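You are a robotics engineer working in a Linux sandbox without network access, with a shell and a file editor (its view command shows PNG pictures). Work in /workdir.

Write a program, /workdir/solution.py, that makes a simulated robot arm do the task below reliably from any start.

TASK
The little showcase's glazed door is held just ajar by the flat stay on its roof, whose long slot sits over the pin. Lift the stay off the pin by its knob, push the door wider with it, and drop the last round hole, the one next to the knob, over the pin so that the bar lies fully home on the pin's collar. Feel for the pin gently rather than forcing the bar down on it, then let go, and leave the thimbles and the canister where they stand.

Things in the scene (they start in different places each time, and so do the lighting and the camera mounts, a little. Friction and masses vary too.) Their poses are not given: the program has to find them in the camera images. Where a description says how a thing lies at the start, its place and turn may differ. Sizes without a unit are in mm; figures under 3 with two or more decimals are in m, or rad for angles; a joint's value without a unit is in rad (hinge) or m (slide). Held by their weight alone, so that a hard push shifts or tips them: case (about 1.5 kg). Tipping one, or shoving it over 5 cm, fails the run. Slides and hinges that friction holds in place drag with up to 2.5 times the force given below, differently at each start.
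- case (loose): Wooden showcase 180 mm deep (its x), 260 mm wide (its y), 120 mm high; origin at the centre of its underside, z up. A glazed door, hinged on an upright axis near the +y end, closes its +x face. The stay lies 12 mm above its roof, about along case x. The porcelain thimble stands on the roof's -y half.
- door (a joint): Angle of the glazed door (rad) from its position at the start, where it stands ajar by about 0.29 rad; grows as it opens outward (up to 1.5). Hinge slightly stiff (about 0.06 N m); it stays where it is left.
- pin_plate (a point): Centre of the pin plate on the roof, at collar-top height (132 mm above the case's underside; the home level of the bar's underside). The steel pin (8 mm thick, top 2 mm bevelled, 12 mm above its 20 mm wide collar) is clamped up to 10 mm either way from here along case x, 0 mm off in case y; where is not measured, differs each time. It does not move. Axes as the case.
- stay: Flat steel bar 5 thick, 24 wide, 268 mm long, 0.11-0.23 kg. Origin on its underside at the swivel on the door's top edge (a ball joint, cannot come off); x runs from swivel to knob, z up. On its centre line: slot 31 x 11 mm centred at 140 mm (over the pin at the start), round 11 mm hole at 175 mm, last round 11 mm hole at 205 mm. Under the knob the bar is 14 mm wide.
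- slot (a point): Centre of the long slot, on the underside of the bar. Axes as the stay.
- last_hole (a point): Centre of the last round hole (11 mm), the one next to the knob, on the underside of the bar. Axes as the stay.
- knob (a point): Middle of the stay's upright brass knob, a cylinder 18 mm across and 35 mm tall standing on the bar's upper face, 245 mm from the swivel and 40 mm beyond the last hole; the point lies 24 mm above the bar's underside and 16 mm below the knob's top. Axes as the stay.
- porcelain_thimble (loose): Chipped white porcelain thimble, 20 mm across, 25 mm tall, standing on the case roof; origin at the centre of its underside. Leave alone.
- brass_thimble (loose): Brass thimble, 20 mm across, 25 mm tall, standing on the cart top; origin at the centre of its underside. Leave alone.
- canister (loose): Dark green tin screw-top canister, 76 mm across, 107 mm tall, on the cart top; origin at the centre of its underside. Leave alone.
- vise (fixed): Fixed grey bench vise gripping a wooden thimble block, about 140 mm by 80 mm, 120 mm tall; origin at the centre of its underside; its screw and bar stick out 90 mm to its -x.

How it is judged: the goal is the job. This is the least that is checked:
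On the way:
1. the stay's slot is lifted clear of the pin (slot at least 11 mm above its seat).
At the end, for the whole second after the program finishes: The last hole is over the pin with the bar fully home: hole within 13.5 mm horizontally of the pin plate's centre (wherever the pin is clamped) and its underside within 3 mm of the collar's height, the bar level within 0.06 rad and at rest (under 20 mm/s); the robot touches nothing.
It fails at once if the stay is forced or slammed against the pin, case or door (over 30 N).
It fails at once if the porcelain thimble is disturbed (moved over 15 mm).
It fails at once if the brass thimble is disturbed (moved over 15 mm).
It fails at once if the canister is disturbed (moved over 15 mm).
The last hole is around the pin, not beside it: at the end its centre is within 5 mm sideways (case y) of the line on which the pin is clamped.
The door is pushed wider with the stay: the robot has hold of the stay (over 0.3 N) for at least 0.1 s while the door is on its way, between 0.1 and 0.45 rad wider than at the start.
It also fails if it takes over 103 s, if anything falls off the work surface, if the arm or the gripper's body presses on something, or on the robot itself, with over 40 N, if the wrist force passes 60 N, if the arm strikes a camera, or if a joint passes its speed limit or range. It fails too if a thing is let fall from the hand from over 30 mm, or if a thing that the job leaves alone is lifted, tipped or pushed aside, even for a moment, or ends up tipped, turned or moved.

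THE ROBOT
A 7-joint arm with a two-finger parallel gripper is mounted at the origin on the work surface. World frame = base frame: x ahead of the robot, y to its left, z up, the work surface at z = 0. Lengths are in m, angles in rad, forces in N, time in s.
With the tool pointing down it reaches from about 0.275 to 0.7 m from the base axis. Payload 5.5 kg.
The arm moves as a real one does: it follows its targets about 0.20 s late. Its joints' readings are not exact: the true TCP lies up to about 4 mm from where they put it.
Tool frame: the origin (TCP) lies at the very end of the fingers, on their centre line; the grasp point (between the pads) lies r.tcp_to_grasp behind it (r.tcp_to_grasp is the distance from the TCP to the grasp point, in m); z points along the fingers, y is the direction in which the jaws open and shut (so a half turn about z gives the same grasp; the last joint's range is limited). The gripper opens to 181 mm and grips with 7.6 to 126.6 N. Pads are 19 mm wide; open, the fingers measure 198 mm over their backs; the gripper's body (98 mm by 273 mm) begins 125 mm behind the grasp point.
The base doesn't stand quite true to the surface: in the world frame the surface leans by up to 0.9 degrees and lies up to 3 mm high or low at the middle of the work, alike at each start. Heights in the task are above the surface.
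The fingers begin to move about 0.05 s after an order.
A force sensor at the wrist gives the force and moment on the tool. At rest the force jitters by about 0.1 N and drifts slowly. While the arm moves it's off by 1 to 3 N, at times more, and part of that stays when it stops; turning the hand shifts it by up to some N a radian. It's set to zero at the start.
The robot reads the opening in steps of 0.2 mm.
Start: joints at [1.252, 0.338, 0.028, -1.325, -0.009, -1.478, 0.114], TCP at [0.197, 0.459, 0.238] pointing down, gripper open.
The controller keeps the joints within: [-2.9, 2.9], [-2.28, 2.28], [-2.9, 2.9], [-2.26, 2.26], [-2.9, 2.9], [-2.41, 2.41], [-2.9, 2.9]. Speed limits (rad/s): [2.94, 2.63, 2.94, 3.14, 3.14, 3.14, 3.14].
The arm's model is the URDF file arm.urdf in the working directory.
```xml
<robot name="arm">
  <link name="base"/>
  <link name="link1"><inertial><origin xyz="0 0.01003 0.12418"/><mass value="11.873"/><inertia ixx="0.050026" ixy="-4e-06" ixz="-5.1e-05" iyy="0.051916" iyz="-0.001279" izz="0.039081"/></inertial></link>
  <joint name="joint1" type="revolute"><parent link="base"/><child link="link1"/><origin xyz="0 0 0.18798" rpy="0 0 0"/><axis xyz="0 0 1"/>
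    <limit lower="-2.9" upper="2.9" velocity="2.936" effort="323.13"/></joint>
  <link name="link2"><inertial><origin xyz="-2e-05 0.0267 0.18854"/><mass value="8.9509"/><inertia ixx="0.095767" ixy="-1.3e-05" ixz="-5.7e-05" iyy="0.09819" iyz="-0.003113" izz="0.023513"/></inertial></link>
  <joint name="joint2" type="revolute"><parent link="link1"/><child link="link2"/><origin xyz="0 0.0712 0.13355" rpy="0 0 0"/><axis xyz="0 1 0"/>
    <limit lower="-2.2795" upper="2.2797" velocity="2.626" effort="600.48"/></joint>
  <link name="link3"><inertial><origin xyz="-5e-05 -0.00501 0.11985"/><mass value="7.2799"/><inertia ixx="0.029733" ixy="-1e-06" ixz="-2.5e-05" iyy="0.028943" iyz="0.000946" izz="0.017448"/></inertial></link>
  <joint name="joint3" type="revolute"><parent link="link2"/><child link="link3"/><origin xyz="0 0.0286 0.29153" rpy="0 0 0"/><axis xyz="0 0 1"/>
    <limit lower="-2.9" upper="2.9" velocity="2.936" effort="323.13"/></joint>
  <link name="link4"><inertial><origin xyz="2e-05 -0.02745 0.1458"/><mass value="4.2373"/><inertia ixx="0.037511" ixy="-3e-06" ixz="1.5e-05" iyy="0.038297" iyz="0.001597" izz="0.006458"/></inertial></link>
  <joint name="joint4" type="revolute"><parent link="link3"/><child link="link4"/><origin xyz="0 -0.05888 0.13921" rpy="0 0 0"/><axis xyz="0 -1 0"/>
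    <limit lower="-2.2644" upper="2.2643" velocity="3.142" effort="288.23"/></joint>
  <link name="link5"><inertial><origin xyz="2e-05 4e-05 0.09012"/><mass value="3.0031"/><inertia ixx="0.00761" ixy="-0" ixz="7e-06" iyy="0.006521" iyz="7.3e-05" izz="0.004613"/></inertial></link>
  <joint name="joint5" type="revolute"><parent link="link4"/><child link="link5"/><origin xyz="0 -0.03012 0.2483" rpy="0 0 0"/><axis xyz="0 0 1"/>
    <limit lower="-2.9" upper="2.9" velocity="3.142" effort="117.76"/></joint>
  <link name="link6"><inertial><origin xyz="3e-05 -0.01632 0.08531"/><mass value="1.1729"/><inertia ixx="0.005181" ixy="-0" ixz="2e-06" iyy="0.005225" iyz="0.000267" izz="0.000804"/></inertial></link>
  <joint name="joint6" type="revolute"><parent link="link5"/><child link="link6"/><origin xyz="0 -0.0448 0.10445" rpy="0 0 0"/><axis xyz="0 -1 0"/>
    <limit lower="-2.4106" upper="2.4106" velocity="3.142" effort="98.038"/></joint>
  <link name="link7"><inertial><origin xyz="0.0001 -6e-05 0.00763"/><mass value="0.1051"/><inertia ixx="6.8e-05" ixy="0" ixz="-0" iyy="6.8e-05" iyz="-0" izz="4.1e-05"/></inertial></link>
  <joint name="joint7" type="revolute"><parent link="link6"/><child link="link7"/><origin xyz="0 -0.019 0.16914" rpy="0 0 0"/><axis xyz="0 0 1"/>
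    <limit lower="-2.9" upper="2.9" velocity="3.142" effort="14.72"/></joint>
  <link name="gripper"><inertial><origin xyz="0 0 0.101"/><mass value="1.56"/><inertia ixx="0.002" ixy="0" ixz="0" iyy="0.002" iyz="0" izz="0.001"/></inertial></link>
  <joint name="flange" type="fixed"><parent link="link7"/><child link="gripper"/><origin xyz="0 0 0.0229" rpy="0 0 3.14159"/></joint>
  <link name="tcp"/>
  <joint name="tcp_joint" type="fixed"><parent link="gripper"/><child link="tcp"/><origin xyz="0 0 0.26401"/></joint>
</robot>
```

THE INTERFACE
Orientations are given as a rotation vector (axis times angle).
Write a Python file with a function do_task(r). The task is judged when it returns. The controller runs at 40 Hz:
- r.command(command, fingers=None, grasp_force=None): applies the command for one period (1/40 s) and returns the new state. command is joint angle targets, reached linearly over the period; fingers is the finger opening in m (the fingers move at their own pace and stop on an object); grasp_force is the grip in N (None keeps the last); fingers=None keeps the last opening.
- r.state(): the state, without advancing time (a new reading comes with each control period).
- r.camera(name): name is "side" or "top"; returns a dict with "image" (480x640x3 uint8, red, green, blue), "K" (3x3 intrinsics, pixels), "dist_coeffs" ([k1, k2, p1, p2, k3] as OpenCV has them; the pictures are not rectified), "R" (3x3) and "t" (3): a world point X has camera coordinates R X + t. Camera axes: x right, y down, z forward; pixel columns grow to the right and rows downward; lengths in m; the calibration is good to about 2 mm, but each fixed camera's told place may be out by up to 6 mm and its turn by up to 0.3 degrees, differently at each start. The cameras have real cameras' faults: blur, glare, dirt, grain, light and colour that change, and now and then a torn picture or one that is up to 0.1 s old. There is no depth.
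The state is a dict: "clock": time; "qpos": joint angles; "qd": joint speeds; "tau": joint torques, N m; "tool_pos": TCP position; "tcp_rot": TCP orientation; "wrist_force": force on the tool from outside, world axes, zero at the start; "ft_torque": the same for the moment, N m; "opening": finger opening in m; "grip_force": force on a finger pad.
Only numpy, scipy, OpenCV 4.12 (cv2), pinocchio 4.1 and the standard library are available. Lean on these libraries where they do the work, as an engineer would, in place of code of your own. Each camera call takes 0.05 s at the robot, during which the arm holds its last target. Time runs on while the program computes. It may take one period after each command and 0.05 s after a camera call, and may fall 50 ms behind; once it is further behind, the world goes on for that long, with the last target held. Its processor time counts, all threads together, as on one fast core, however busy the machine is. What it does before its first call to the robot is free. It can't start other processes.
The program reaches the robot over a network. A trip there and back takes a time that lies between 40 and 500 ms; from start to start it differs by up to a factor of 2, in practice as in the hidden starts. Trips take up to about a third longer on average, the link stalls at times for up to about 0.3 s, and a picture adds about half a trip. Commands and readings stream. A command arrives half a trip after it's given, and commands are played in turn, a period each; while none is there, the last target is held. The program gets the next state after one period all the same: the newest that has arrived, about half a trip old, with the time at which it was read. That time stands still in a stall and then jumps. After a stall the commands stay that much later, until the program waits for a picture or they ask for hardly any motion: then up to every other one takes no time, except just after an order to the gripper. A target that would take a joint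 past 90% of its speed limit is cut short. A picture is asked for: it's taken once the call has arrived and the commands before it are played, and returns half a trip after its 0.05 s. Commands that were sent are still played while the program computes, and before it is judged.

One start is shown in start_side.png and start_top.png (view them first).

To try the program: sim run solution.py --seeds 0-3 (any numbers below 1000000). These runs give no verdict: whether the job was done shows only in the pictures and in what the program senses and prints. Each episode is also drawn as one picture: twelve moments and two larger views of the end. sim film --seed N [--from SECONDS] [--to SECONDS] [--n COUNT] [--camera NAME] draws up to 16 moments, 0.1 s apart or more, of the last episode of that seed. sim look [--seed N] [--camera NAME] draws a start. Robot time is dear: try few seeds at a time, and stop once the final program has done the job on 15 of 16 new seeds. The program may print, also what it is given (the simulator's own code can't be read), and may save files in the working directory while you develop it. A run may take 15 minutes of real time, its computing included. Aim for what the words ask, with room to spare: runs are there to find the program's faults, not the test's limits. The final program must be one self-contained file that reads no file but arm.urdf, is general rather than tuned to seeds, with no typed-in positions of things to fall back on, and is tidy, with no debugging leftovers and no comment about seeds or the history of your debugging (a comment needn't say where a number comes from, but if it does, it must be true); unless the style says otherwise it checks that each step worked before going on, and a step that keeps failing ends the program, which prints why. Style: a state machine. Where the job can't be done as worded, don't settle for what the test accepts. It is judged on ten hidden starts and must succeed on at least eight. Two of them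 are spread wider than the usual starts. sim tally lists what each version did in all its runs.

View /workdir/start_side.png

View /workdir/start_top.png

```bash
cd /workdir; ls -la; sim --help; nproc; python -c "import matplotlib; print('mpl')"; cat arm.urdf | head -5
```

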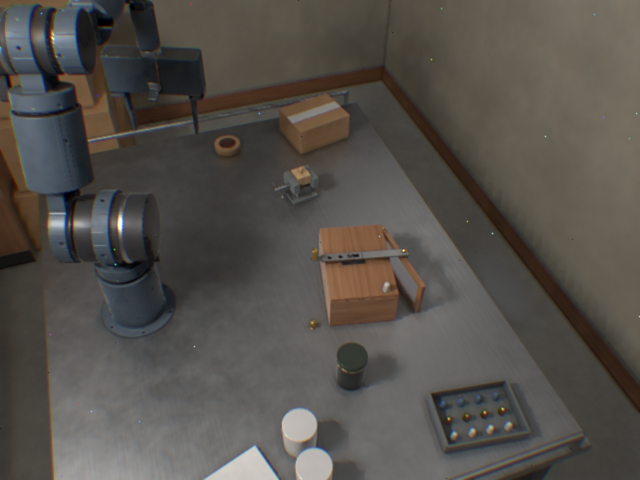

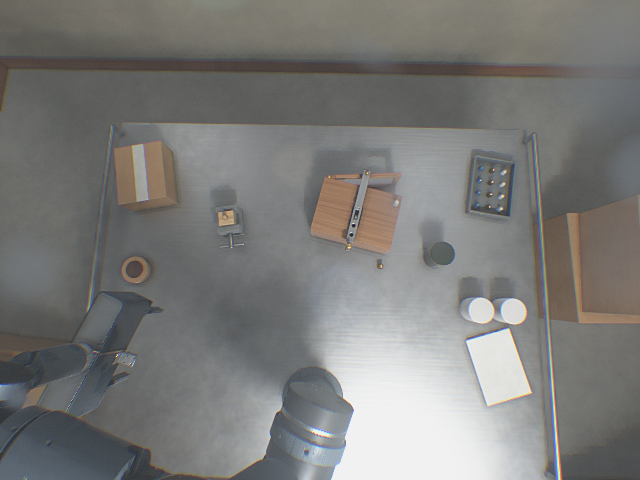

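```text
total 692
drwxr-xr-x  3 agent agent   4096 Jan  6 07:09 .
drwxr-xr-x 23 root  root    4096 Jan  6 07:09 ..
-rw-r--r--  1 agent agent   3493 Jan  1  1970 arm.urdf
drwxr-xr-x  2 agent agent   4096 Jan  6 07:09 pics
-rw-r--r--  1 agent agent 305676 Jan  1  1970 start_side.png
-rw-r--r--  1 agent agent 383880 Jan  1  1970 start_top.png
usage: sim [-h] {run,look,film,tally} ...

positional arguments:
  {run,look,film,tally}

options:
  -h, --help            show this help message and exit
4
<robot name="arm">
  <link name="base"/>
  <link name="link1"><inertial><origin xyz="0 0.01003 0.12418"/><mass value="11.873"/><inertia ixx="0.050026" ixy="-4e-06" ixz="-5.1e-05" iyy="0.051916" iyz="-0.001279" izz="0.039081"/></inertial></link>
  <joint name="joint1" type="revolute"><parent link="base"/><child link="link1"/><origin xyz="0 0 0.18798" rpy="0 0 0"/><axis xyz="0 0 1"/>
    <limit lower="-2.9" upper="2.9" velocity="2.936" effort="323.13"/></joint>
Traceback (most recent call last):
  File "<string>", line 1, in <module>
    import matplotlib; print('mpl')
    ^^^^^^^^^^^^^^^^^
ModuleNotFoundError: No module named 'matplotlib'
```

```bash
cd /workdir; sim run --help; sim look --help; sim film --help; ls pics; python -c "
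import cv2,numpy as np
a=cv2.imread('start_side.png')[205:345,295:445];b=cv2.imread('start_top.png')[145:285,280:430]
cv2.imwrite('z.png',np.hstack([cv2.resize(x,None,fx=6,fy=6,interpolation=cv2.INTER_CUBIC) for x in (a,b)]))"
```

View /workdir/z.png

```text
usage: sim run [-h] [--seeds SEEDS] [--film] program

positional arguments:
  program

options:
  -h, --help     show this help message and exit
  --seeds SEEDS
  --film
usage: sim look [-h] [--seed SEED] [--camera CAMERA]

options:
  -h, --help       show this help message and exit
  --seed SEED
  --camera CAMERA
usage: sim film [-h] [--seed SEED] [--from START] [--to STOP] [--n N]
                [--camera CAMERA]

options:
  -h, --help       show this help message and exit
  --seed SEED
  --from START
  --to STOP
  --n N
  --camera CAMERA
```

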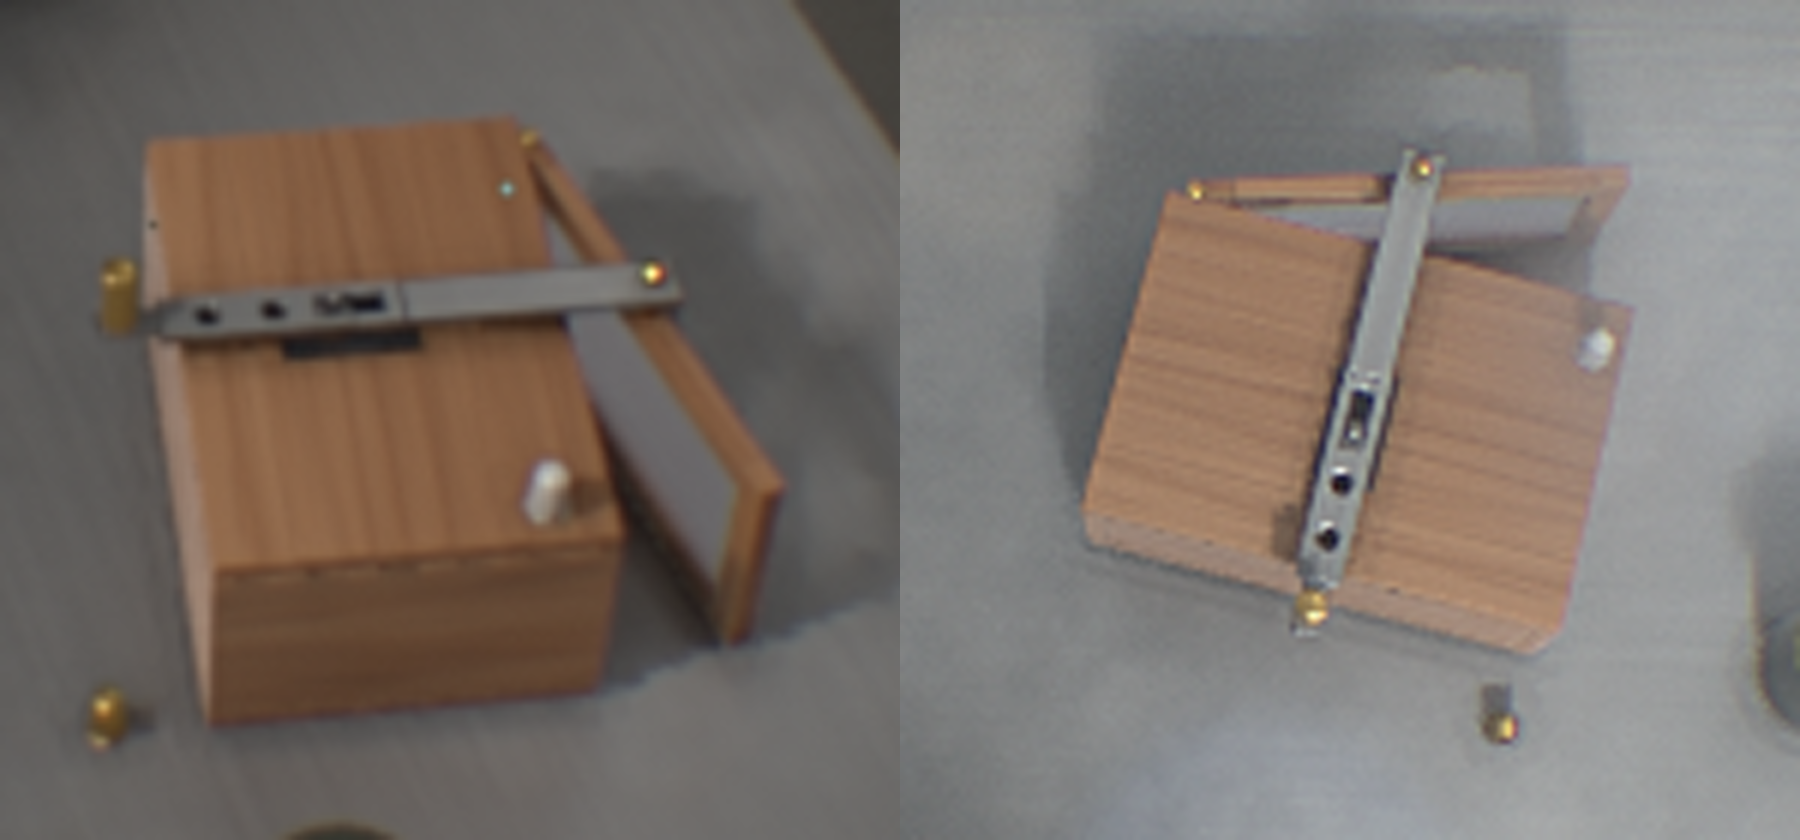

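```bash
cd /workdir; mkdir -p data; cat > cap.py <<'E'
import numpy as np, pickle, time, os
def do_task(r):
    s=r.state(); d={'s':s,'top':[],'side':[]}
    for i in range(4):
        for c in ('top','side'): d[c].append(r.camera(c))
    n=len(os.listdir('data'))
    print(r.state()['clock'], r.tcp_to_grasp, [a for a in dir(r) if a[0]!='_'])
    name='data/cap_%d.pkl'%int(d['top'][0]['image'].astype(np.int64).sum())
    pickle.dump(d,open(name,'wb')); print(name)
    for c in ('top','side'):
        k=d[c][0]; print(c,np.round(-k['R'].T@k['t'],3),np.round(k['K'].ravel(),1),k['dist_coeffs'])
    print(s)
E
time sim run cap.py --seeds 0-11 | cut -c1-400 | head -120; ls data pics
```

```text
seed 0: ran (3.63 s)
  peaks (forces smoothed over 0.04 s; joint_speed as a share of its limit): {'wrist_N': 0.03, 'joint_speed': 0.0}
  printed:
    2.25 0.0115 ['PlanningError', 'camera', 'command', 'state', 'tcp_to_grasp']
    data/cap_83254949.pkl
    top [ 0.365 -0.044  1.242] [366.7   0.  320.8   0.  366.8 231.7   0.    0.    1. ] [-3.283e-02  3.659e-02 -2.300e-04  3.000e-05 -1.260e-02]
    side [ 0.121 -1.16   1.354] [610.5   0.  319.1   0.  610.2 238.2   0.    0.    1. ] [0. 0. 0. 0. 0.]
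    {'clock': 0.0, 'qpos': array([ 1.2518015 ,  0.33867428,  0.0281017 , -1.32553684, -0.00920161,
           -1.47851438,  0.1141112 ]), 'qd': array([-0.00091027, -0.00045555, -0.00100789,  0.00056999,  0.00052523,
            0.00082765,  0.00020801]), 'tau': array([-7.86068252e-01, -7.16644000e+01, -3.64921812e+00,  3.45605550e+01,
           -1.78450175e+00, -1.11453182e-02,  5.96688569e-02]), 'tool_pos': array([0.19720451, 0.45915428, 0.23805126]), 'tcp_rot': array([ 2.62303860e+00,  1.72802100e+00, -1.38577122e-03]), 'wrist_force': array([0., 0., 0.]), 'ft_torque': array([-0.00288043, -0.00186317, -0.00433262]), 'grip_force': 0.0, 'opening': 0.180776}
seed 1: ran (3.56 s)
  peaks (forces smoothed over 0.04 s; joint_speed as a share of its limit): {'wrist_N': 0.03, 'joint_speed': 0.0}
  printed:
    2.1833 0.0115 ['PlanningError', 'camera', 'command', 'state', 'tcp_to_grasp']
    data/cap_114693722.pkl
    top [ 0.348 -0.034  1.264] [366.7   0.  320.8   0.  366.8 231.7   0.    0.    1. ] [-3.283e-02  3.659e-02 -2.300e-04  3.000e-05 -1.260e-02]
    side [ 0.121 -1.145  1.368] [610.5   0.  319.1   0.  610.2 238.2   0.    0.    1. ] [0. 0. 0. 0. 0.]
    {'clock': 0.0, 'qpos': array([ 1.25180878,  0.33868096,  0.02809155, -1.32554409, -0.00919955,
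           -1.47849513,  0.11409681]), 'qd': array([-0.00077054, -0.00010069,  0.00081515,  0.00139662,  0.00064517,
            0.00010234,  0.00048177]), 'tau': array([-7.77362936e-01, -7.15996242e+01, -3.61807802e+00,  3.46376633e+01,
           -1.72680028e+00,  1.37331340e-02,  5.86546418e-02]), 'tool_pos': array([0.19720594, 0.45915759, 0.23804574]), 'tcp_rot': array([ 2.62303036e+00,  1.72803808e+00, -1.37831280e-03]), 'wrist_force': array([0., 0., 0.]), 'ft_torque': array([ 0.00427548, -0.00978209,  0.00289413]), 'grip_force': 0.0, 'opening': 0.180776}
seed 2: ran (3.98 s)
  peaks (forces smoothed over 0.04 s; joint_speed as a share of its limit): {'wrist_N': 0.03, 'joint_speed': 0.0}
  printed:
    2.575 0.0115 ['PlanningError', 'camera', 'command', 'state', 'tcp_to_grasp']
    data/cap_88194288.pkl
    top [ 0.359 -0.017  1.269] [366.7   0.  320.8   0.  366.8 231.7   0.    0.    1. ] [-3.283e-02  3.659e-02 -2.300e-04  3.000e-05 -1.260e-02]
    side [ 0.117 -1.142  1.39 ] [610.5   0.  319.1   0.  610.2 238.2   0.    0.    1. ] [0. 0. 0. 0. 0.]
    {'clock': 0.0, 'qpos': array([ 1.25181858,  0.3386812 ,  0.02809623, -1.32553752, -0.00920747,
           -1.47848929,  0.11410166]), 'qd': array([ 0.00064092,  0.00028056,  0.0003561 , -0.00012663,  0.00052721,
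           -0.00038521,  0.0001864 ]), 'tau': array([-7.87236833e-01, -7.16590810e+01, -3.71489060e+00,  3.45598484e+01,
           -1.76675573e+00, -6.74907568e-03, -1.03964315e-02]), 'tool_pos': array([0.19720459, 0.45916546, 0.2380482 ]), 'tcp_rot': array([ 2.62302417e+00,  1.72805287e+00, -1.35723024e-03]), 'wrist_force': array([0., 0., 0.]), 'ft_torque': array([ 0.00107676,  0.00561755, -0.00305953]), 'grip_force': 0.0, 'opening': 0.180776}
seed 3: ran (3.38 s)
  peaks (forces smoothed over 0.04 s; joint_speed as a share of its limit): {'wrist_N': 0.03, 'joint_speed': 0.0}
  printed:
    2.0083 0.0115 ['PlanningError', 'camera', 'command', 'state', 'tcp_to_grasp']
    data/cap_88522913.pkl
    top [ 0.372 -0.034  1.27 ] [366.7   0.  320.8   0.  366.8 231.7   0.    0.    1. ] [-3.283e-02  3.659e-02 -2.300e-04  3.000e-05 -1.260e-02]
    side [ 0.101 -1.136  1.355] [610.5   0.  319.1   0.  610.2 238.2   0.    0.    1. ] [0. 0. 0. 0. 0.]
    {'clock': 0.0, 'qpos': array([ 1.25181152,  0.33867989,  0.02808896, -1.32553835, -0.00918975,
           -1.47849896,  0.11410396]), 'qd': array([ 1.42139191e-04,  4.69145679e-04, -4.05101140e-04,  9.58525334e-05,
            6.42753797e-05, -1.20435967e-03,  6.17883618e-05]), 'tau': array([-7.21472493e-01, -7.16314195e+01, -3.68107186e+00,  3.45006917e+01,
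           -1.76843978e+00,  3.08484345e-02,  7.21736320e-02]), 'tool_pos': array([0.19720187, 0.45915971, 0.23804779]), 'tcp_rot': array([ 2.62304435e+00,  1.72803260e+00, -1.38370154e-03]), 'wrist_force': array([0., 0., 0.]), 'ft_torque': array([-0.00284551, -0.00395578, -0.00604907]), 'grip_force': 0.0, 'opening': 0.180776}
seed 4: ran (3.26 s)
  peaks (forces smoothed over 0.04 s; joint_speed as a share of its limit): {'wrist_N': 0.03, 'joint_speed': 0.0}
  printed:
    1.8917 0.0115 ['PlanningError', 'camera', 'command', 'state', 'tcp_to_grasp']
    data/cap_100107779.pkl
    top [ 0.349 -0.047  1.267] [366.7   0.  320.8   0.  366.8 231.7   0.    0.    1. ] [-3.283e-02  3.659e-02 -2.300e-04  3.000e-05 -1.260e-02]
    side [ 0.137 -1.173  1.382] [610.5   0.  319.1   0.  610.2 238.2   0.    0.    1. ] [0. 0. 0. 0. 0.]
    {'clock': 0.0, 'qpos': array([ 1.25181049,  0.33868126,  0.02809418, -1.32553251, -0.00919803,
           -1.47849946,  0.11408816]), 'qd': array([-2.31009682e-04, -4.84139267e-04, -6.55209274e-04,  7.95344921e-04,
            4.30752035e-04, -8.14370370e-04,  5.93108655e-05]), 'tau': array([-7.63990906e-01, -7.17115044e+01, -3.70474305e+00,  3.45717275e+01,
           -1.79790710e+00,  7.85269704e-02, -2.60883652e-02]), 'tool_pos': array([0.19720445, 0.45916235, 0.23804943]), 'tcp_rot': array([ 2.62302473e+00,  1.72805806e+00, -1.37233168e-03]), 'wrist_force': array([0., 0., 0.]), 'ft_torque': array([ 0.01123565, -0.00806992,  0.01206581]), 'grip_force': 0.0, 'opening': 0.180776}
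seed 5: ran (3.13 s)
  peaks (forces smoothed over 0.04 s; joint_speed as a share of its limit): {'wrist_N': 0.03, 'joint_speed': 0.0}
  printed:
    1.775 0.0115 ['PlanningError', 'camera', 'command', 'state', 'tcp_to_grasp']
    data/cap_115745659.pkl
    top [ 0.357 -0.022  1.255] [366.7   0.  320.8   0.  366.8 231.7   0.    0.    1. ] [-3.283e-02  3.659e-02 -2.300e-04  3.000e-05 -1.260e-02]
    side [ 0.104 -1.149  1.374] [610.5   0.  319.1   0.  610.2 238.2   0.    0.    1. ] [0. 0. 0. 0. 0.]
    {'clock': 0.0, 'qpos': array([ 1.25181206,  0.33867354,  0.02809228, -1.32554945, -0.00919665,
           -1.47850861,  0.11408596]), 'qd': array([-4.23414111e-04, -9.06829131e-04,  7.40378416e-05,  5.55093113e-04,
            4.85462937e-04, -1.82811201e-03, -4.94695554e-04]), 'tau': array([-7.36973074e-01, -7.17272373e+01, -3.64537498e+00,  3.44708758e+01,
           -1.80959605e+00, -2.28360450e-02,  8.61028888e-02]), 'tool_pos': array([0.1972005 , 0.45915101, 0.23804734]), 'tcp_rot': array([ 2.62301348e+00,  1.72805445e+00, -1.39503193e-03]), 'wrist_force': array([0., 0., 0.]), 'ft_torque': array([-0.00094954,  0.00254162,  0.00407425]), 'grip_force': 0.0, 'opening': 0.180776}
seed 6: ran (3.75 s)
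  peaks (forces smoothed over 0.04 s; joint_speed as a share of its limit): {'wrist_N': 0.03, 'joint_speed': 0.0}
  printed:
    2.3667 0.0115 ['PlanningError', 'camera', 'command', 'state', 'tcp_to_grasp']
    data/cap_102824600.pkl
    top [ 0.385 -0.048  1.257] [366.7   0.  320.8   0.  366.8 231.7   0.    0.    1. ] [-3.283e-02  3.659e-02 -2.300e-04  3.000e-05 -1.260e-02]
    side [ 0.121 -1.159  1.367] [610.5   0.  319.1   0.  610.2 238.2   0.    0.    1. ] [0. 0. 0. 0. 0.]
    {'clock': 0.0, 'qpos': array([ 1.25180084,  0.33867235,  0.02809202, -1.32554147, -0.00920989,
           -1.47849054,  0.11409855]), 'qd': array([ 0.00010825, -0.00055894, -0.00052146,  0.00086602,  0.00025876,
           -0.00087275,  0.0001498 ]), 'tau': array([-7.09057868e-01, -7.16029808e+01, -3.64645370e+00,  3.45721751e+01,
           -1.83821884e+00,  2.64541453e-02,  1.34294289e-02]), 'tool_pos': array([0.1972151 , 0.45915878, 0.23805158]), 'tcp_rot': array([ 2.62303936e+00,  1.72802841e+00, -1.34881439e-03]), 'wrist_force': array([0., 0., 0.]), 'ft_torque': array([0.00494306, 0.00179883, 0.00229262]), 'grip_force': 0.0, 'opening': 0.180776}
seed 7: ran (3.38 s)
  peaks (forces smoothed over 0.04 s; joint_speed as a share of its limit): {'wrist_N': 0.03, 'joint_speed': 0.0}
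  printed:
    2.0167 0.0115 ['PlanningError', 'camera', 'command', 'state', 'tcp_to_grasp']
    data/cap_92251789.pkl
    top [ 0.344 -0.043  1.248] [366.7   0.  320.8   0.  366.8 231.7   0.    0.    1. ] [-3.283e-02  3.659e-02 -2.300e-04  3.000e-05 -1.260e-02]
    side [ 0.103 -1.164  1.374] [610.5   0.  319.1   0.  610.2 238.2   0.    0.    1. ] [0. 0. 0. 0. 0.]
    {'clock': 0.0, 'qpos': array([ 1.25180351,  0.33868151,  0.02809047, -1.32555225, -0.00919797,
           -1.47850625,  0.11409817]), 'qd': array([ 8.85170107e-05,  2.40614393e-05,  5.67614336e-04,  2.23653917e-05,
            4.16389834e-04, -2.49136303e-04, -2.98514685e-04]), 'tau': array([-6.53154700e-01, -7.17039970e+01, -3.75418588e+00,  3.46321183e+01,
           -1.80266979e+00, -8.07859242e-02,  6.44297425e-02]), 'tool_pos': array([0.19720549, 0.45914773, 0.23804256]), 'tcp_rot': array([ 2.62302717e+00,  1.72802147e+00, -1.40345588e-03]), 'wrist_force': array([0., 0., 0.]), 'ft_torque': array([-0.00603386,  0.00404079,  0.01094674]), 'grip_force': 0.0, 'opening': 0.180776}
seed 8: ran (4.28 s)
  peaks (forces smoothed over 0.04 s; joint_speed as a share of its limit): {'wrist_N': 0.03, 'joint_speed': 0.0}
  printed:
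    2.875 0.0115 ['PlanningError', 'camera', 'command', 'state', 'tcp_to_grasp']
    data/cap_80627560.pkl
    top [ 0.38  -0.026  1.259] [366.7   0.  320.8   0.  366.8 231.7   0.    0.    1. ] [-3.283e-02  3.659e-02 -2.300e-04  3.000e-05 -1.260e-02]
    side [ 0.136 -1.158  1.392] [610.5   0.  319.1   0.  610.2 238.2   0.    0.    1. ] [0. 0. 0. 0. 0.]
    {'clock': 0.0, 'qpos': array([ 1.25180924,  0.3386765 ,  0.02807904, -1.32553342, -0.00919298,
           -1.47848827,  0.11410519]), 'qd': array([ 8.34184606e-05, -4.83729908e-05, -1.98908074e-04,  8.01110802e-04,
            3.33254591e-04, -1.31755913e-03, -7.58828640e-04]), 'tau': array([-6.54935231e-01, -7.17187646e+01, -3.69326952e+00,  3.44934419e+01,
           -1.75422057e+00, -7.93403089e-04,  3.50554277e-03]), 'tool_pos': array([0.19721079, 0.45916328, 0.23805188]), 'tcp_rot': array([ 2.62306117e+00,  1.72801996e+00, -1.35425538e-03]), 'wrist_force': array([0., 0., 0.]), 'ft_torque': array([-0.00123595,  0.00664766, -0.00706995]), 'grip_force': 0.0, 'opening': 0.180776}
seed 9: ran (3.9 s)
  peaks (forces smoothed over 0.04 s; joint_speed as a share of its limit): {'wrist_N': 0.03, 'joint_speed': 0.0}
  printed:
    2.5083 0.0115 ['PlanningError', 'camera', 'command', 'state', 'tcp_to_grasp']
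    data/cap_130326277.pkl
    top [ 0.358 -0.035  1.268] [366.7   0.  320.8   0.  366.8 231.7   0.    0.    1. ] [-3.283e-02  3.659e-02 -2.300e-04  3.000e-05 -1.260e-02]
    side [ 0.135 -1.143  1.376] [610.5   0.  319.1   0.  610.2 238.2   0.    0.    1. ] [0. 0. 0. 0. 0.]
    {'clock': 0.0, 'qpos': array([ 1.251818  ,  0.33867069,  0.0281036 , -1.32552453, -0.00920953,
           -1.47849413,  0.11410129]), 'qd': array([-2.40588239e-04, -1.20798092e-04, -5.59886545e-05,  1.17098631e-04,
            6.62628691e-05, -5.12256653e-04,  2.06990745e-04]), 'tau': array([-8.16622748e-01, -7.17166783e+01, -3.59581004e+00,  3.45756406e+01,
           -1.81410787e+00, -4.94150193e-02, -3.30420756e-02]), 'tool_pos': array([0.19720409, 0.45917196, 0.23805778]), 'tcp_rot': array([ 2.62302837e+00,  1.72806848e+00, -1.33478150e-03]), 'wrist_force': array([0., 0., 0.]), 'ft_torque': array([ 0.00235005,  0.00694712, -0.00040426]), 'grip_force': 0.0, 'opening': 0.180776}
seed 10: ran (3.69 s)
  peaks (forces smoothed over 0.04 s; joint_speed as a share of its limit): {'wrist_N': 0.03, 'joint_speed': 0.0}
  printed:
    2.3083 0.0115 ['PlanningError', 'camera', 'command', 'state', 'tcp_to_grasp']
    data/cap_88488535.pkl
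    top [ 0.385 -0.044  1.273] [366.7   0.  320.8   0.  366.8 231.7   0.    0.    1. ] [-3.283e-02  3.659e-02 -2.300e-04  3.000e-05 -1.260e-02]
    side [ 0.139 -1.141  1.392] [610.5   0.  319.1   0.  610.2 238.2   0.    0.    1. ] [0. 0. 0. 0. 0.]
    {'clock': 0.0, 'qpos': array([ 1.25180868,  0.33868853,  0.02809218, -1.32553308, -0.00919595,
           -1.478505  ,  0.11409354]), 'qd': array([ 6.26461813e-04, -3.80502266e-04,  1.86735975e-05,  6.15563729e-04,
            8.25536835e-05, -1.04184679e-03, -3.52954814e-04]), 'tau': array([-7.11481176e-01, -7.15837466e+01, -3.67029981e+00,  3.44975607e+01,
data:
cap_100107779.pkl
cap_102824600.pkl
cap_114693722.pkl
cap_115745659.pkl
cap_130326277.pkl
cap_139751107.pkl
cap_80627560.pkl
cap_83254949.pkl
cap_88194288.pkl
cap_88488535.pkl
cap_88522913.pkl
cap_92251789.pkl

pics:

real	1m15.132s
user	0m0.070s
sys	0m0.012s
```

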